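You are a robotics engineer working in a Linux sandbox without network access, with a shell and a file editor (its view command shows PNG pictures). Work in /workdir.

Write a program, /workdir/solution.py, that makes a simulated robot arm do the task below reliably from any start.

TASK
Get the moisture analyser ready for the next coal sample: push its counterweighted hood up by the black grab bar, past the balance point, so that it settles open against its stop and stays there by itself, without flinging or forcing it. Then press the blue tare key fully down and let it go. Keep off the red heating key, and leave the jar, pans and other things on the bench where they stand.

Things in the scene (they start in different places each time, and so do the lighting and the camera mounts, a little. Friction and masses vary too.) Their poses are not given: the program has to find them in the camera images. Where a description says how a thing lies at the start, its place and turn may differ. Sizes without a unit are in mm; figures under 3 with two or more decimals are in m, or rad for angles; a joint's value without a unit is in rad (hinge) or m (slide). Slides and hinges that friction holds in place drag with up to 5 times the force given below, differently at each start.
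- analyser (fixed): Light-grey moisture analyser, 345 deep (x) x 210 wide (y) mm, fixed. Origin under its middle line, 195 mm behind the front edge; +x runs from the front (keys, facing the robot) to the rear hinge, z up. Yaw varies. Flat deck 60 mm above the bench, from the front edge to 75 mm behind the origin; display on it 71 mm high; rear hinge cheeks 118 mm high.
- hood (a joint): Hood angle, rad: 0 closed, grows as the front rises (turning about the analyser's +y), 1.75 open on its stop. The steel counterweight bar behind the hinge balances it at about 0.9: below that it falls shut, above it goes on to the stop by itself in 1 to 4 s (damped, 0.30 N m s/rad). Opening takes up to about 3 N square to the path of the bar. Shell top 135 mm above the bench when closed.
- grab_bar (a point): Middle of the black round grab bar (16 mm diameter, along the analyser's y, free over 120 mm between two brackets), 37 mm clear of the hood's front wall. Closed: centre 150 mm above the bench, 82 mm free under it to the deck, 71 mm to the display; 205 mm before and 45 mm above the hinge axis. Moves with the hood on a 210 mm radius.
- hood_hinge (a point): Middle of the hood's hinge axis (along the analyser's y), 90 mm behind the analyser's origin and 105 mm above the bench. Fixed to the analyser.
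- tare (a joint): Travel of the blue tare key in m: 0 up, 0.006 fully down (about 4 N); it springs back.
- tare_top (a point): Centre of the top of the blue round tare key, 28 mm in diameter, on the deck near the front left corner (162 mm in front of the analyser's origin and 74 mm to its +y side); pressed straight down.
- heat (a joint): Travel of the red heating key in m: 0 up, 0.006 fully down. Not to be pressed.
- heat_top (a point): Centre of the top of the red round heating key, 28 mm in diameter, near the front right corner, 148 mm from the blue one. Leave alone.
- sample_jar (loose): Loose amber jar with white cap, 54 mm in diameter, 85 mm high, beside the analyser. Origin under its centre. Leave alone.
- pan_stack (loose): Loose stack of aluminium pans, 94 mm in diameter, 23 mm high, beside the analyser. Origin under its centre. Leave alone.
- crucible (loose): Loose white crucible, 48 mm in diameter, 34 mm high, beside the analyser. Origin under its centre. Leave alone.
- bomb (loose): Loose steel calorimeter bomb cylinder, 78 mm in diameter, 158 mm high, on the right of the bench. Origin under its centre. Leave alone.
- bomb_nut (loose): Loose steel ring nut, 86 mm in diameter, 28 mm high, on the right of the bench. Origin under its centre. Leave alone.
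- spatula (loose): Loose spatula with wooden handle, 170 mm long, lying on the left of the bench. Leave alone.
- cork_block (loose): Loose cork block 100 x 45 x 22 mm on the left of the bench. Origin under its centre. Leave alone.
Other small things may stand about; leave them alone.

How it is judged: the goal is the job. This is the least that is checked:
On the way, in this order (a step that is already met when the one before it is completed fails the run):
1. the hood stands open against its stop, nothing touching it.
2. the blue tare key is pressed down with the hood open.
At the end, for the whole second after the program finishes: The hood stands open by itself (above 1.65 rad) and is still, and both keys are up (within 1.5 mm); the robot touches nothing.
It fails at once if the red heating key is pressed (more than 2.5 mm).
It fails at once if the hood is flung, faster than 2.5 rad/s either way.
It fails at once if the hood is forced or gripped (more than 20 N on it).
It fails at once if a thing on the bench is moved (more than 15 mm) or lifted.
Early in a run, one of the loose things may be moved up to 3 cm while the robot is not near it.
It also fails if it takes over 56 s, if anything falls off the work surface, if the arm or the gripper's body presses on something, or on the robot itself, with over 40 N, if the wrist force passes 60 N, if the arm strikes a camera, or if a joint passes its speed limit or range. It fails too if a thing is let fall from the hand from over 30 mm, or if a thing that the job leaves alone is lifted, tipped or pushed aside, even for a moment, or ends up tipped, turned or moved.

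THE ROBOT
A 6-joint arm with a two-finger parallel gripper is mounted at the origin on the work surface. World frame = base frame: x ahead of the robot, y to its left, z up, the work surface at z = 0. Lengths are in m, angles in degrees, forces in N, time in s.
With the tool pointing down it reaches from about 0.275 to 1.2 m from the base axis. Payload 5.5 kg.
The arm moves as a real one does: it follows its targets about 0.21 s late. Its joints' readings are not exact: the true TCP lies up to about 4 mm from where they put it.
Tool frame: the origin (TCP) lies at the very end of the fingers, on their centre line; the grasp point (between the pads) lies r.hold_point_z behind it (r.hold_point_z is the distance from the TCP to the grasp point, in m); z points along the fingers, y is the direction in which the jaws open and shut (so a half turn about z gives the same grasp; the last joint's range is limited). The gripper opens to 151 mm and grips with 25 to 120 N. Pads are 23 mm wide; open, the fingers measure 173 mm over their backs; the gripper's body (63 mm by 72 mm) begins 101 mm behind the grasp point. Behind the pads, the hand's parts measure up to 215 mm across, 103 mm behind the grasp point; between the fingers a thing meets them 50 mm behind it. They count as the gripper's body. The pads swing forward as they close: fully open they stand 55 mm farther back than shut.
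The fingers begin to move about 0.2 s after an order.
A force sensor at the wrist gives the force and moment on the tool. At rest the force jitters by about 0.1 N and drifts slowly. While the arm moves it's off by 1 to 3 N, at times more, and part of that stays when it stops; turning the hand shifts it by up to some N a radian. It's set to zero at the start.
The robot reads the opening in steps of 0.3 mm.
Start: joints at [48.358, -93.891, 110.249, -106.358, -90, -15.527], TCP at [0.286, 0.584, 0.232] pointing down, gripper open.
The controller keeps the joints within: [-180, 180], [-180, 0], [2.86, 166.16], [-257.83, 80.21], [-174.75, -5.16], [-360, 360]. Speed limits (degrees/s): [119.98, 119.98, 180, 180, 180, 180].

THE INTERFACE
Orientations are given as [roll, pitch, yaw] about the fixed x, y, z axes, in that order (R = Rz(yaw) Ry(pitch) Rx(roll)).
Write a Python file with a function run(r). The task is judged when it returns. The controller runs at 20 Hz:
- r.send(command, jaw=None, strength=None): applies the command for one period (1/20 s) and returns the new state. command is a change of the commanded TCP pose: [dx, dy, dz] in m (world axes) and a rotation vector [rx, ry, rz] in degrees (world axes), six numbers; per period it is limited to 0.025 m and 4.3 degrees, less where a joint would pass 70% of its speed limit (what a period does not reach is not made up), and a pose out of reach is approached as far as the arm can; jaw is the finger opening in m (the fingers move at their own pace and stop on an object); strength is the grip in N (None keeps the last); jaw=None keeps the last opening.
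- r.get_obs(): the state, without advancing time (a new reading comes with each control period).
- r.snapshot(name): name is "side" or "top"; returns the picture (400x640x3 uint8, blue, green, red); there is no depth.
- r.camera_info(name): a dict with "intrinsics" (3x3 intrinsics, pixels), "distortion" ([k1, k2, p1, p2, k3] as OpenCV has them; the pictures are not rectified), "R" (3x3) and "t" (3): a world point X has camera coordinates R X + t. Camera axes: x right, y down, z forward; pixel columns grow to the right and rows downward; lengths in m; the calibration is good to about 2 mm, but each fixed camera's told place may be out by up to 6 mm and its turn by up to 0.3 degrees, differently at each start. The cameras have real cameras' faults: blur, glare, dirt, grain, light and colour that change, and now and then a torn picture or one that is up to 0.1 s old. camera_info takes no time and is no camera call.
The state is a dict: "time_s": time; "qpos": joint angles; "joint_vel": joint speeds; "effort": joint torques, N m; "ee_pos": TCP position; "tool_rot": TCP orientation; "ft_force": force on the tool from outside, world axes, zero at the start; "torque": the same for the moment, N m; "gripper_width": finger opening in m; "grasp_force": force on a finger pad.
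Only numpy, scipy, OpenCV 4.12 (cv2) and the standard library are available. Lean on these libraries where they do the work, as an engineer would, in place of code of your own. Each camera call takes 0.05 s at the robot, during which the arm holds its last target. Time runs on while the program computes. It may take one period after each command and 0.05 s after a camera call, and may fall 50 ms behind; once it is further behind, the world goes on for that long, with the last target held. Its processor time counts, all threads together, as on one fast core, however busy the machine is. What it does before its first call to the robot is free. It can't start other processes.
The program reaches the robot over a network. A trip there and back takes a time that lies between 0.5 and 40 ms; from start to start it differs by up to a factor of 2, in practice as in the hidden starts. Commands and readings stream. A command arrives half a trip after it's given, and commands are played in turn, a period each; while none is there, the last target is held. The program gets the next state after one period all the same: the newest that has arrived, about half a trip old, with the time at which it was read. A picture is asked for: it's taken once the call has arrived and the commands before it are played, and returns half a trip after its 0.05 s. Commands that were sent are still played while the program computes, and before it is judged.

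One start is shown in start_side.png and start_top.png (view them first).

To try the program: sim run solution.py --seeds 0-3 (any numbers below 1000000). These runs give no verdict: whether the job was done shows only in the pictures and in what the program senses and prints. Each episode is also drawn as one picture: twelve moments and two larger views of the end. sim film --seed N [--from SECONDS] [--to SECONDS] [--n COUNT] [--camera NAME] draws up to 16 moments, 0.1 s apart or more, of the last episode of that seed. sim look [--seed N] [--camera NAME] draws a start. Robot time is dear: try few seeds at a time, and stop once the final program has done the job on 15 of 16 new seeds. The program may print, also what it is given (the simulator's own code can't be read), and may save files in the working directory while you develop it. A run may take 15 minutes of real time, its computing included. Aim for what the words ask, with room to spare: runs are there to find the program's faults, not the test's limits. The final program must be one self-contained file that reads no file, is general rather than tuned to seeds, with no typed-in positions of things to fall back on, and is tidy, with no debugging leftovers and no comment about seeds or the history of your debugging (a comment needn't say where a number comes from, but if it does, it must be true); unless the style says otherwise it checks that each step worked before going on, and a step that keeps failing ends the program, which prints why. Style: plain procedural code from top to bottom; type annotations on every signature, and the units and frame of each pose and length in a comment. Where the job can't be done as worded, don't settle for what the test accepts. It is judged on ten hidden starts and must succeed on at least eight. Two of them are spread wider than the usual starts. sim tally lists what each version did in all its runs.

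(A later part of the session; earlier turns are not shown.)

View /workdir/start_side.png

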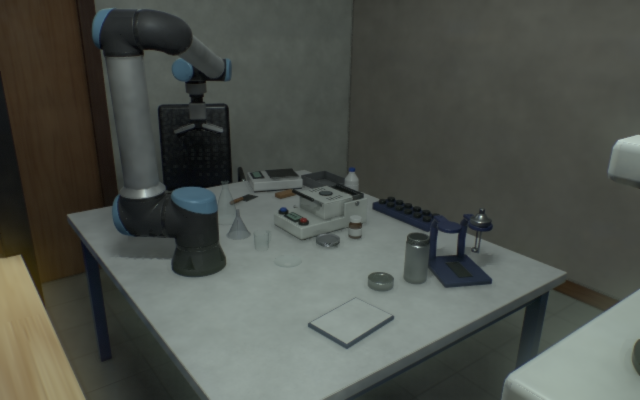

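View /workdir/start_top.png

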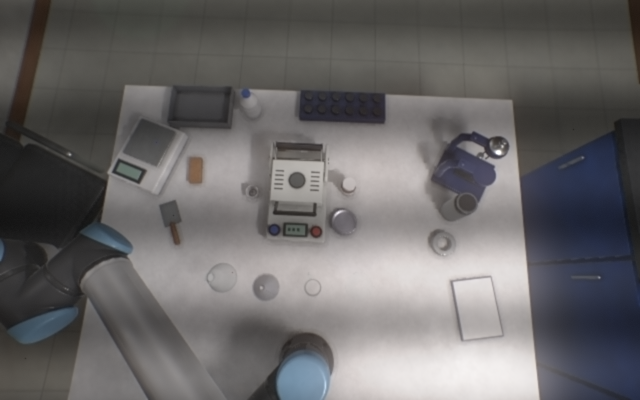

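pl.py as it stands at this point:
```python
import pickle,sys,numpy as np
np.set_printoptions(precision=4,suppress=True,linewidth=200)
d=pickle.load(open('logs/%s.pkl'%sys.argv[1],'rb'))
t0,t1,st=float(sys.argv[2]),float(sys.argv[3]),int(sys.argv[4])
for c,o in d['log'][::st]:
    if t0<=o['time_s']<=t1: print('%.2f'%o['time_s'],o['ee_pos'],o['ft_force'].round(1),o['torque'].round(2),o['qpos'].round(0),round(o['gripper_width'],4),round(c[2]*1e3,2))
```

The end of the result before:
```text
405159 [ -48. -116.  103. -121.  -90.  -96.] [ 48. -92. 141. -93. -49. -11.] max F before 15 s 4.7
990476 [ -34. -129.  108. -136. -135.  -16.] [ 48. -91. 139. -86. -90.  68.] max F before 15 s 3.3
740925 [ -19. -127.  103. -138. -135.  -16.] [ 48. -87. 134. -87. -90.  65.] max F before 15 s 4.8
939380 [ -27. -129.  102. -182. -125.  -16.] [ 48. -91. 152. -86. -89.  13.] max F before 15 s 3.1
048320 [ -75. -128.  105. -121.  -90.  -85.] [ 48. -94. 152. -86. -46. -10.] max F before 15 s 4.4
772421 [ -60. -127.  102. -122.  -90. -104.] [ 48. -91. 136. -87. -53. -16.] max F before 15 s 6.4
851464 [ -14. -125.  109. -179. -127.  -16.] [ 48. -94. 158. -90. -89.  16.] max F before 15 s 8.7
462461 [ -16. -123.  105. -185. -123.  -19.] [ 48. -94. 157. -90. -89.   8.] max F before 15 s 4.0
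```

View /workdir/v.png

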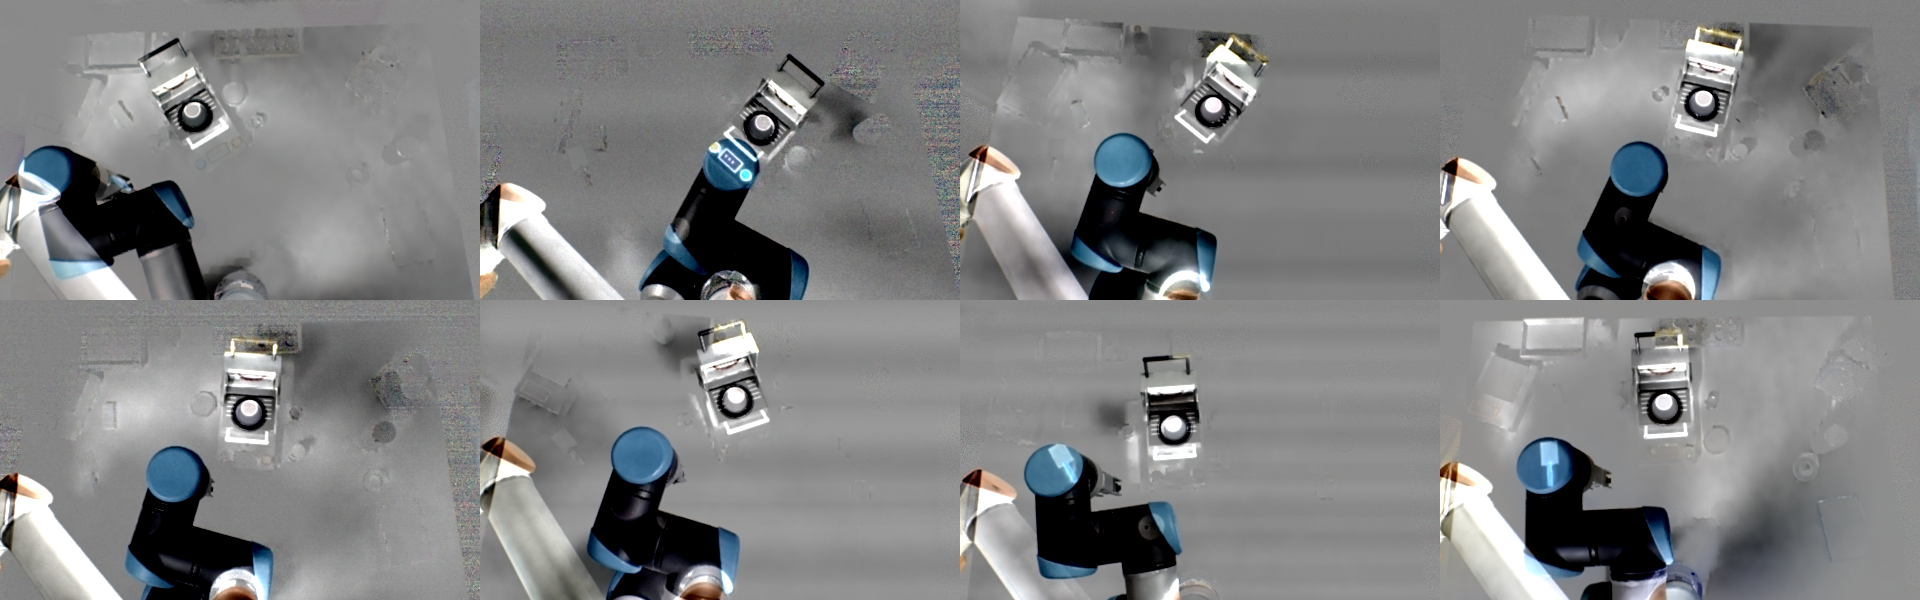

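```bash
cd /workdir; python3 pl.py 851464 5 13 3; python3 pl.py 772421 7.5 12 4
```

```text
5.08 [0.4379 0.0783 0.2699] [-0.4 -0.   1.1] [ 0.22  0.31 -0.  ] [  -9. -122.  127. -103.  -94.  -10.] -0.0 -9.0
5.23 [0.4383 0.0781 0.2463] [ 1.2 -0.4  0.8] [ 0.46  0.63 -0.  ] [  -6. -124.  132. -111.  -98.   -6.] -0.0 -9.18
5.38 [0.4391 0.0779 0.2195] [-0.4  0.6  0.6] [ 0.74  0.97 -0.01] [  -1. -125.  138. -121. -103.   -1.] -0.0 -8.26
5.53 [0.44   0.0779 0.1926] [-0.2  1.2 -0.1] [ 1.02  1.3  -0.  ] [   5. -125.  144. -132. -110.    4.] -0.0 -6.35
5.68 [0.4402 0.0782 0.1693] [0.  0.7 0.1] [1.27 1.57 0.01] [  11. -122.  149. -143. -117.    9.] -0.0 -3.66
5.83 [0.4394 0.0784 0.1525] [-0.3  0.8 -0.7] [1.45 1.77 0.01] [  15. -118.  153. -152. -122.   13.] -0.0 -0.54
5.98 [0.4381 0.0784 0.1439] [-0.   0.2 -0.6] [ 1.5   1.87 -0.02] [  17. -115.  154. -157. -125.   15.] -0.0 0.0
6.13 [0.4376 0.0784 0.1415] [ 0.1  0.1 -0.4] [1.44 1.8  0.01] [  18. -114.  155. -159. -126.   16.] -0.0 0.0
6.28 [0.4375 0.0783 0.1411] [ 0.1  0.3 -0.1] [ 1.43  1.76 -0.01] [  18. -114.  155. -159. -127.   16.] -0.0 -0.21
6.43 [0.4377 0.0781 0.1408] [-0.1 -0.   0. ] [1.44 1.76 0.01] [  18. -114.  155. -160. -127.   16.] -0.0 -1.43
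6.58 [0.4392 0.077  0.1389] [-0.1  0.1  0.2] [ 1.42  1.76 -0.02] [  18. -113.  155. -160. -127.   16.] -0.0 -2.44
6.73 [0.4429 0.0741 0.1342] [0.3 0.  0.9] [1.42 1.76 0.01] [  17. -112.  156. -162. -126.   15.] -0.0 -3.07
6.88 [0.4486 0.0696 0.1268] [-0.1  0.1  1. ] [1.44 1.75 0.01] [  16. -111.  156. -165. -126.   13.] -0.0 -3.24
7.03 [0.4556 0.0642 0.1179] [-0.1  0.6 -0.6] [1.43 1.75 0.01] [  15. -109.  157. -169. -125.   12.] -0.0 -2.91
7.18 [0.4626 0.0584 0.1087] [-0.4 -0.1 -0.3] [ 1.43  1.77 -0.  ] [  13. -107.  157. -172. -124.   10.] -0.0 -2.14
7.33 [0.4688 0.0534 0.1007] [-0.  -0.2 -0.9] [1.45 1.76 0.01] [  12. -104.  158. -176. -124.    9.] -0.0 -1.04
7.48 [0.4731 0.0498 0.095 ] [ 0.   0.  -0.5] [ 1.43  1.75 -0.01] [  11. -103.  158. -178. -123.    8.] -0.0 0.0
7.63 [0.4751 0.0481 0.0923] [ 0.5  0.3 -0.1] [ 1.43  1.75 -0.  ] [  11. -102.  158. -179. -123.    8.] -0.0 0.0
7.78 [0.4758 0.0476 0.0916] [ 0.1  0.1 -0.2] [1.44 1.76 0.  ] [  11. -102.  158. -179. -123.    8.] -0.0 0.0
7.93 [0.4759 0.0475 0.0914] [-0.1  0.2 -0.1] [1.44 1.77 0.  ] [  11. -102.  158. -179. -123.    8.] -0.0 0.44
8.08 [0.4761 0.0474 0.0917] [-0.2 -0.2 -0.5] [1.44 1.75 0.01] [  11. -102.  158. -179. -123.    8.] -0.0 1.3
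8.23 [0.4764 0.0474 0.0937] [-0.3 -0.  -1.2] [ 1.56  2.24 -0.11] [  11. -102.  158. -178. -123.    8.] -0.0 2.13
8.38 [0.4767 0.0474 0.0977] [-0.6  0.1 -1.7] [ 1.6   2.3  -0.15] [  11. -103.  158. -177. -123.    8.] -0.0 2.91
8.53 [0.4777 0.0475 0.1043] [-1.1  0.1 -2.2] [ 1.58  2.31 -0.15] [  11. -104.  157. -176. -123.    8.] 0.0 3.71
8.68 [0.4793 0.0477 0.1131] [-1.8  0.5 -2.3] [ 1.62  2.36 -0.14] [  10. -106.  156. -173. -122.    7.] 0.0 4.4
8.83 [0.4814 0.0486 0.1242] [-1.1  0.1 -2.4] [ 1.55  2.34 -0.16] [   9. -109.  155. -169. -121.    6.] 0.0 4.94
8.98 [0.4844 0.0497 0.1373] [-0.9 -0.4 -1.5] [ 1.48  2.27 -0.16] [   8. -112.  153. -164. -119.    5.] 0.0 5.34
9.13 [0.4884 0.0511 0.1521] [-1.5 -0.5 -0.8] [ 1.35  2.27 -0.19] [   6. -115.  151. -158. -116.    3.] -0.0 5.58
9.28 [0.4941 0.0526 0.1682] [-8.1 -1.1 -3. ] [ 1.37  4.59 -1.1 ] [   4. -117.  149. -152. -113.    2.] -0.0 5.64
9.43 [0.5011 0.0543 0.1847] [-0.6  0.7 -2. ] [ 1.16  2.08 -0.13] [   2. -118.  146. -146. -111.   -0.] 0.0 5.52
9.58 [0.5099 0.0559 0.2014] [-1.3  0.  -1.6] [ 1.07  1.99 -0.15] [   0. -118.  142. -141. -108.   -2.] 0.0 5.24
9.73 [0.5205 0.0577 0.2179] [-0.3 -0.3 -1.2] [ 0.99  1.79 -0.1 ] [  -1. -118.  139. -136. -105.   -4.] 0.0 4.54
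9.88 [0.5327 0.0594 0.2333] [-1.  -0.4 -1.1] [ 0.85  1.65 -0.06] [  -3. -117.  135. -132. -103.   -5.] 0.0 3.79
10.03 [0.5463 0.0608 0.2467] [-1.7  0.3 -1.1] [ 0.79  1.5  -0.04] [  -4. -115.  132. -128. -100.   -7.] 0.0 3.19
10.18 [0.5609 0.0622 0.2581] [-0.7  0.3 -0.8] [ 0.67  1.34 -0.02] [  -6. -113.  128. -124.  -98.   -8.] 0.0 2.58
10.33 [0.5758 0.0635 0.2676] [-1.2  0.3 -1.1] [ 0.56  1.15 -0.01] [  -7. -111.  125. -120.  -96.   -9.] 0.0 2.0
10.48 [0.5906 0.0648 0.2752] [-0.6  0.6 -0.2] [ 0.44  0.98 -0.01] [  -7. -108.  122. -117.  -95.  -10.] 0.0 1.47
10.63 [0.6046 0.0659 0.2811] [-0.5  0.2  0. ] [ 0.32  0.83 -0.  ] [  -8. -106.  119. -115.  -93.  -11.] 0.0 1.02
10.78 [0.6174 0.067  0.2855] [ 0.3  0.1 -0.8] [0.23 0.67 0.02] [  -9. -104.  116. -112.  -92.  -11.] 0.0 0.67
10.93 [0.6287 0.0679 0.2885] [ 0.  -0.1  0.3] [0.14 0.5  0.01] [  -9. -102.  114. -110.  -91.  -12.] 0.0 0.41
11.08 [0.6382 0.0687 0.2905] [0.2 0.3 0.2] [0.09 0.36 0.  ] [  -9. -100.  112. -108.  -90.  -12.] 0.0 0.22
11.23 [0.6455 0.0692 0.2917] [ 0.2  0.1 -0.1] [ 0.04  0.3  -0.01] [ -10.  -99.  110. -107.  -90.  -12.] 0.0 0.1
11.38 [0.6505 0.0697 0.2924] [ 0.   0.2 -0. ] [0.02 0.26 0.01] [ -10.  -98.  109. -106.  -89.  -12.] 0.0 0.01
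11.53 [0.6531 0.0699 0.2926] [0.4 0.1 0.1] [-0.    0.25 -0.01] [ -10.  -98.  109. -106.  -89.  -12.] 0.0 0.0
11.68 [0.6539 0.0699 0.2928] [0.2 0.2 0. ] [0.   0.26 0.01] [ -10.  -98.  109. -106.  -89.  -12.] 0.0 0.0
11.83 [0.6541 0.07   0.2928] [0.1 0.5 0. ] [-0.    0.27 -0.  ] [ -10.  -98.  109. -106.  -89.  -12.] 0.0 0.06
11.98 [0.6529 0.0699 0.2928] [ 1.2  0.4 -0.7] [0.   0.12 0.02] [ -10.  -98.  109. -106.  -89.  -12.] 0.0 0.36
12.13 [0.6411 0.0693 0.2932] [1.9 0.1 0.1] [0.01 0.03 0.01] [ -10.  -99.  109. -105.  -89.  -13.] 0.0 0.57
12.28 [0.6132 0.068  0.2946] [ 0.8  0.3 -0.2] [ 0.01  0.03 -0.02] [ -11. -101.  111. -103.  -89.  -13.] 0.0 0.63
12.43 [0.5738 0.0661 0.2966] [ 0.8  0.2 -0.7] [0.01 0.12 0.01] [ -11. -105.  113. -101.  -89.  -14.] 0.0 0.52
12.58 [0.5326 0.0642 0.2985] [-0.7  0.   0.4] [ 0.01  0.21 -0.02] [ -12. -108.  115.  -98.  -90.  -15.] 0.0 0.27
12.73 [0.5006 0.0629 0.2998] [-1.  -0.6 -0.1] [-0.    0.28 -0.01] [ -13. -111.  117.  -96.  -90.  -16.] 0.0 0.0
12.88 [0.4849 0.0624 0.3001] [-0.5 -0.1  0.4] [ 0.01  0.14 -0.  ] [ -14. -112.  117.  -95.  -90.  -16.] 0.0 0.0
7.67 [ 0.5357 -0.1115  0.1334] [0.3 0.3 1.2] [-2.05  0.92  0.02] [ -60.  -95.  128.  -94.  -54. -103.] 0.0 -3.08
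7.88 [ 0.5401 -0.1019  0.1229] [ 0.2 -0.   1.1] [-2.04  0.92  0.01] [ -59.  -94.  129.  -96.  -54. -102.] 0.0 -3.19
8.07 [ 0.5451 -0.0908  0.1107] [0.4 0.2 0.7] [-2.06  0.91  0.  ] [ -58.  -94.  131.  -98.  -53. -101.] 0.0 -2.44
8.28 [ 0.5496 -0.0808  0.0998] [0.7 0.2 0.5] [-2.07  0.92  0.  ] [ -57.  -93.  132. -100.  -53. -100.] 0.0 -1.04
8.47 [ 0.5522 -0.0749  0.0934] [0.5 0.4 0.6] [-2.05  0.92  0.01] [ -56.  -93.  132. -102.  -53.  -99.] 0.0 0.0
8.68 [ 0.553  -0.0732  0.0916] [ 0.3 -0.   0.8] [-2.07  0.9  -0.  ] [ -56.  -93.  132. -102.  -53.  -99.] 0.0 0.0
8.88 [ 0.5531 -0.073   0.0913] [0.3 0.1 0.8] [-2.07  0.92 -0.  ] [ -56.  -93.  132. -102.  -53.  -99.] 0.0 0.44
9.07 [ 0.5532 -0.0728  0.0924] [0.4 0.2 1. ] [-2.08  0.92  0.01] [ -56.  -93.  132. -102.  -53.  -99.] 0.0 1.58
9.28 [ 0.5537 -0.0725  0.0968] [0.3 0.  0.4] [-2.07  0.92  0.02] [ -56.  -93.  132. -102.  -53.  -99.] 0.0 2.66
9.47 [ 0.555  -0.072   0.1055] [-0.2 -0.5  0.3] [-2.25  1.15  0.09] [ -56.  -94.  131. -101.  -53.  -98.] 0.0 3.71
9.68 [ 0.5569 -0.0716  0.1181] [-1.3 -0.2 -1.2] [-2.61  1.6   0.33] [ -55.  -95.  131. -100.  -53.  -97.] 0.0 4.6
9.88 [ 0.5602 -0.0714  0.1347] [-1.4  0.  -0.8] [-2.48  1.54  0.29] [ -54.  -97.  130. -100.  -54.  -94.] 0.0 5.23
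10.07 [ 0.5656 -0.0708  0.1543] [-1.6 -0.7 -1. ] [-2.32  1.6   0.31] [ -52.  -99.  129. -100.  -55.  -89.] 0.0 5.58
10.28 [ 0.5735 -0.0692  0.1757] [-0.6  0.8 -1.8] [-1.98  1.45  0.33] [ -50. -101.  127. -101.  -57.  -84.] 0.0 5.62
10.47 [ 0.5842 -0.0663  0.1979] [-1.2 -0.  -1. ] [-1.77  1.37  0.26] [ -47. -102.  125. -102.  -59.  -78.] 0.0 5.35
10.68 [ 0.5978 -0.0622  0.2197] [-0.7 -0.1 -1.9] [-1.57  1.27  0.21] [ -43. -102.  122. -103.  -62.  -72.] 0.0 4.54
10.88 [ 0.6139 -0.0566  0.2394] [-0.3 -0.1 -1.1] [-1.25  1.18  0.2 ] [ -39. -102.  119. -104.  -66.  -66.] 0.0 3.6
11.07 [ 0.6319 -0.0498  0.2555] [-1.7 -0.3  0.5] [-0.9   1.24  0.24] [ -34. -101.  116. -105.  -69.  -60.] 0.0 2.79
11.28 [ 0.6507 -0.0426  0.2684] [-1.6 -1.2  1.2] [-0.82  0.95  0.11] [ -30.  -99.  113. -106.  -73.  -55.] 0.0 2.0
11.47 [ 0.6689 -0.0354  0.2779] [0.  0.2 1.6] [-0.67  0.68  0.06] [ -27.  -98.  111. -106.  -77.  -51.] 0.0 1.31
11.68 [ 0.6857 -0.0288  0.2845] [-0.2  0.   0.7] [-0.47  0.47  0.  ] [ -23.  -96.  108. -106.  -80.  -47.] -0.0 0.78
11.88 [ 0.6999 -0.0231  0.2887] [0.2 0.2 0.1] [-0.27  0.33  0.  ] [ -21.  -94.  106. -106.  -82.  -45.] 0.0 0.41
```

```bash
cd /workdir; cat > sp.py <<'E'
import pickle,glob,numpy as np,sys
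np.set_printoptions(linewidth=250,precision=1,suppress=True)
for k in sys.argv[1:] or ('335402','405159','990476','740925','939380','048320','772421','851464','462461'):
    d=pickle.load(open('logs/%s.pkl'%k,'rb'))
    z=np.array([o['ee_pos'][2] for c,o in d['log']]);F=np.array([o['ft_force'] for c,o in d['log']]);t=np.array([o['time_s'] for c,o in d['log']])
    i=np.argmin(np.where(t<12,z,9))
    f=np.linalg.norm(F[i:i+70]-F[i-2:i+1].mean(0),axis=1)
    print(k,' '.join('%.1f'%v for v in f[4:56]))
E
python3 sp.py; python3 pl.py 851464 9 9.6 1
```

```text
335402 0.4 0.5 0.3 0.3 0.6 0.2 2.5 2.6 3.0 0.7 2.5 2.8 2.2 2.0 2.4 2.2 2.2 1.9 1.9 1.7 2.7 2.1 2.3 2.2 1.3 1.8 1.9 1.1 1.4 1.5 1.2 0.7 1.4 1.2 1.1 0.8 1.3 1.0 0.5 0.5 1.1 0.9 0.5 0.4 1.3 1.3 1.0 1.2 1.0 1.0 0.6 0.3
405159 0.4 0.3 0.6 0.5 0.3 0.5 0.7 0.5 2.4 2.7 3.2 3.4 1.7 2.2 2.4 2.9 2.8 2.5 2.2 3.2 2.5 2.4 2.6 2.2 3.0 2.6 2.4 2.2 1.8 1.5 0.9 1.5 1.6 2.2 1.5 1.7 1.9 1.5 1.8 1.2 1.7 2.7 2.0 2.2 1.7 1.5 1.3 1.3 1.8 1.8 1.6 1.6
990476 0.6 0.2 0.5 0.3 2.4 2.1 2.4 2.1 2.2 2.4 3.1 2.4 2.6 2.9 1.6 2.0 2.2 2.6 2.5 2.1 2.0 0.9 2.9 2.6 1.9 1.7 1.3 1.6 1.8 2.0 2.1 1.6 1.7 1.8 1.5 1.3 1.5 1.5 1.4 1.2 0.4 1.3 1.1 0.8 1.0 0.4 0.7 0.4 0.6 0.8 0.3 1.0
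740925 0.5 0.6 0.1 0.4 0.7 0.3 0.4 0.7 0.8 0.7 0.4 2.6 3.2 3.7 3.3 4.0 3.7 3.1 2.4 2.6 2.8 2.3 2.6 2.4 1.7 2.4 1.9 1.6 1.8 1.4 1.4 1.6 0.9 1.6 1.3 1.2 0.9 1.1 0.9 1.4 1.4 0.6 1.8 1.9 1.3 1.3 1.3 1.1 1.1 1.5 1.0 0.6
939380 0.6 0.4 0.2 0.4 0.6 1.8 2.0 2.5 2.4 2.6 3.3 2.9 3.3 3.5 1.0 3.0 2.5 2.4 2.1 2.4 2.2 2.0 2.8 2.5 2.7 2.3 3.1 2.1 2.3 1.8 2.2 1.4 1.8 1.7 2.2 1.9 2.2 2.2 1.8 1.5 1.7 1.5 1.4 0.9 0.8 0.5 0.5 0.8 0.8 0.9 1.1 0.7
048320 0.2 0.5 0.8 0.5 0.5 0.2 0.6 0.6 1.0 0.7 0.5 1.1 3.0 2.8 2.2 2.8 2.8 3.0 2.9 2.6 3.0 2.9 2.5 2.3 2.4 1.8 2.4 2.4 3.0 2.9 2.7 2.7 2.8 1.9 1.4 1.9 1.3 1.9 3.0 2.8 4.0 3.1 2.7 2.8 2.5 2.0 2.3 2.2 1.8 1.1 1.8 1.4
772421 0.2 0.2 0.6 0.3 0.5 0.8 0.6 0.9 0.9 3.5 0.4 7.0 2.6 2.4 2.0 2.3 2.4 1.9 2.8 2.6 2.8 3.3 2.7 2.8 2.8 2.6 2.6 2.1 2.4 2.2 2.7 3.0 2.9 2.1 2.3 2.2 2.0 1.8 2.1 1.4 2.1 2.0 2.0 1.6 2.4 1.7 1.6 1.3 0.9 0.6 0.7 1.1
851464 0.4 1.1 1.8 1.8 1.6 1.9 2.1 2.3 2.4 2.0 2.8 1.9 2.6 2.5 1.9 1.8 1.8 1.7 1.9 1.8 2.6 2.8 8.7 1.6 2.1 2.0 2.2 1.7 2.0 1.8 0.9 1.2 2.2 2.1 1.5 2.1 1.1 2.0 1.2 1.4 1.0 1.5 1.8 1.6 1.3 1.2 0.7 0.5 0.4 0.6 0.6 0.6
462461 0.3 0.2 0.3 0.5 0.7 1.8 2.3 2.6 2.2 2.2 3.0 2.8 2.9 2.2 1.9 1.3 3.7 3.3 2.3 2.2 2.0 3.0 2.5 2.5 3.2 2.9 2.6 1.9 2.3 1.6 1.9 1.3 1.1 0.3 2.0 0.9 0.9 1.0 0.6 1.1 0.4 1.7 2.0 1.4 1.2 1.1 0.9 1.0 1.0 1.2 0.7 0.7
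9.03 [0.4856 0.0502 0.1421] [-1.2 -0.2 -1.3] [ 1.43  2.25 -0.16] [   7. -113.  153. -162. -118.    5.] 0.0 5.44
9.08 [0.4869 0.0506 0.147 ] [-1.  -0.7 -1.4] [ 1.4   2.26 -0.17] [   7. -114.  152. -160. -117.    4.] 0.0 5.52
9.13 [0.4884 0.0511 0.1521] [-1.5 -0.5 -0.8] [ 1.35  2.27 -0.19] [   6. -115.  151. -158. -116.    3.] -0.0 5.58
9.18 [0.4901 0.0516 0.1573] [-2.2 -0.7 -1.1] [ 1.31  2.25 -0.22] [   6. -115.  150. -156. -115.    3.] -0.0 5.62
9.23 [0.492  0.0521 0.1627] [-2.5 -0.8 -1. ] [ 1.22  2.14 -0.18] [   5. -116.  150. -154. -114.    2.] -0.0 5.64
9.28 [0.4941 0.0526 0.1682] [-8.1 -1.1 -3. ] [ 1.37  4.59 -1.1 ] [   4. -117.  149. -152. -113.    2.] -0.0 5.64
9.33 [0.4961 0.0532 0.1735] [-1.5  0.3 -0.5] [ 1.27  2.15 -0.18] [   4. -117.  148. -150. -112.    1.] 0.0 5.62
9.38 [0.4985 0.0537 0.1791] [-1.1  0.5 -1.8] [ 1.2   2.12 -0.15] [   3. -118.  147. -148. -112.    0.] 0.0 5.58
9.43 [0.5011 0.0543 0.1847] [-0.6  0.7 -2. ] [ 1.16  2.08 -0.13] [   2. -118.  146. -146. -111.   -0.] 0.0 5.52
9.48 [0.5038 0.0548 0.1903] [-1.6 -0.  -1.6] [ 1.13  2.05 -0.16] [   2. -118.  145. -145. -110.   -1.] 0.0 5.45
9.53 [0.5068 0.0554 0.1959] [-1.3 -0.2 -1.1] [ 1.08  2.03 -0.16] [   1. -118.  144. -143. -109.   -1.] 0.0 5.35
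9.58 [0.5099 0.0559 0.2014] [-1.3  0.  -1.6] [ 1.07  1.99 -0.15] [   0. -118.  142. -141. -108.   -2.] 0.0 5.24
```

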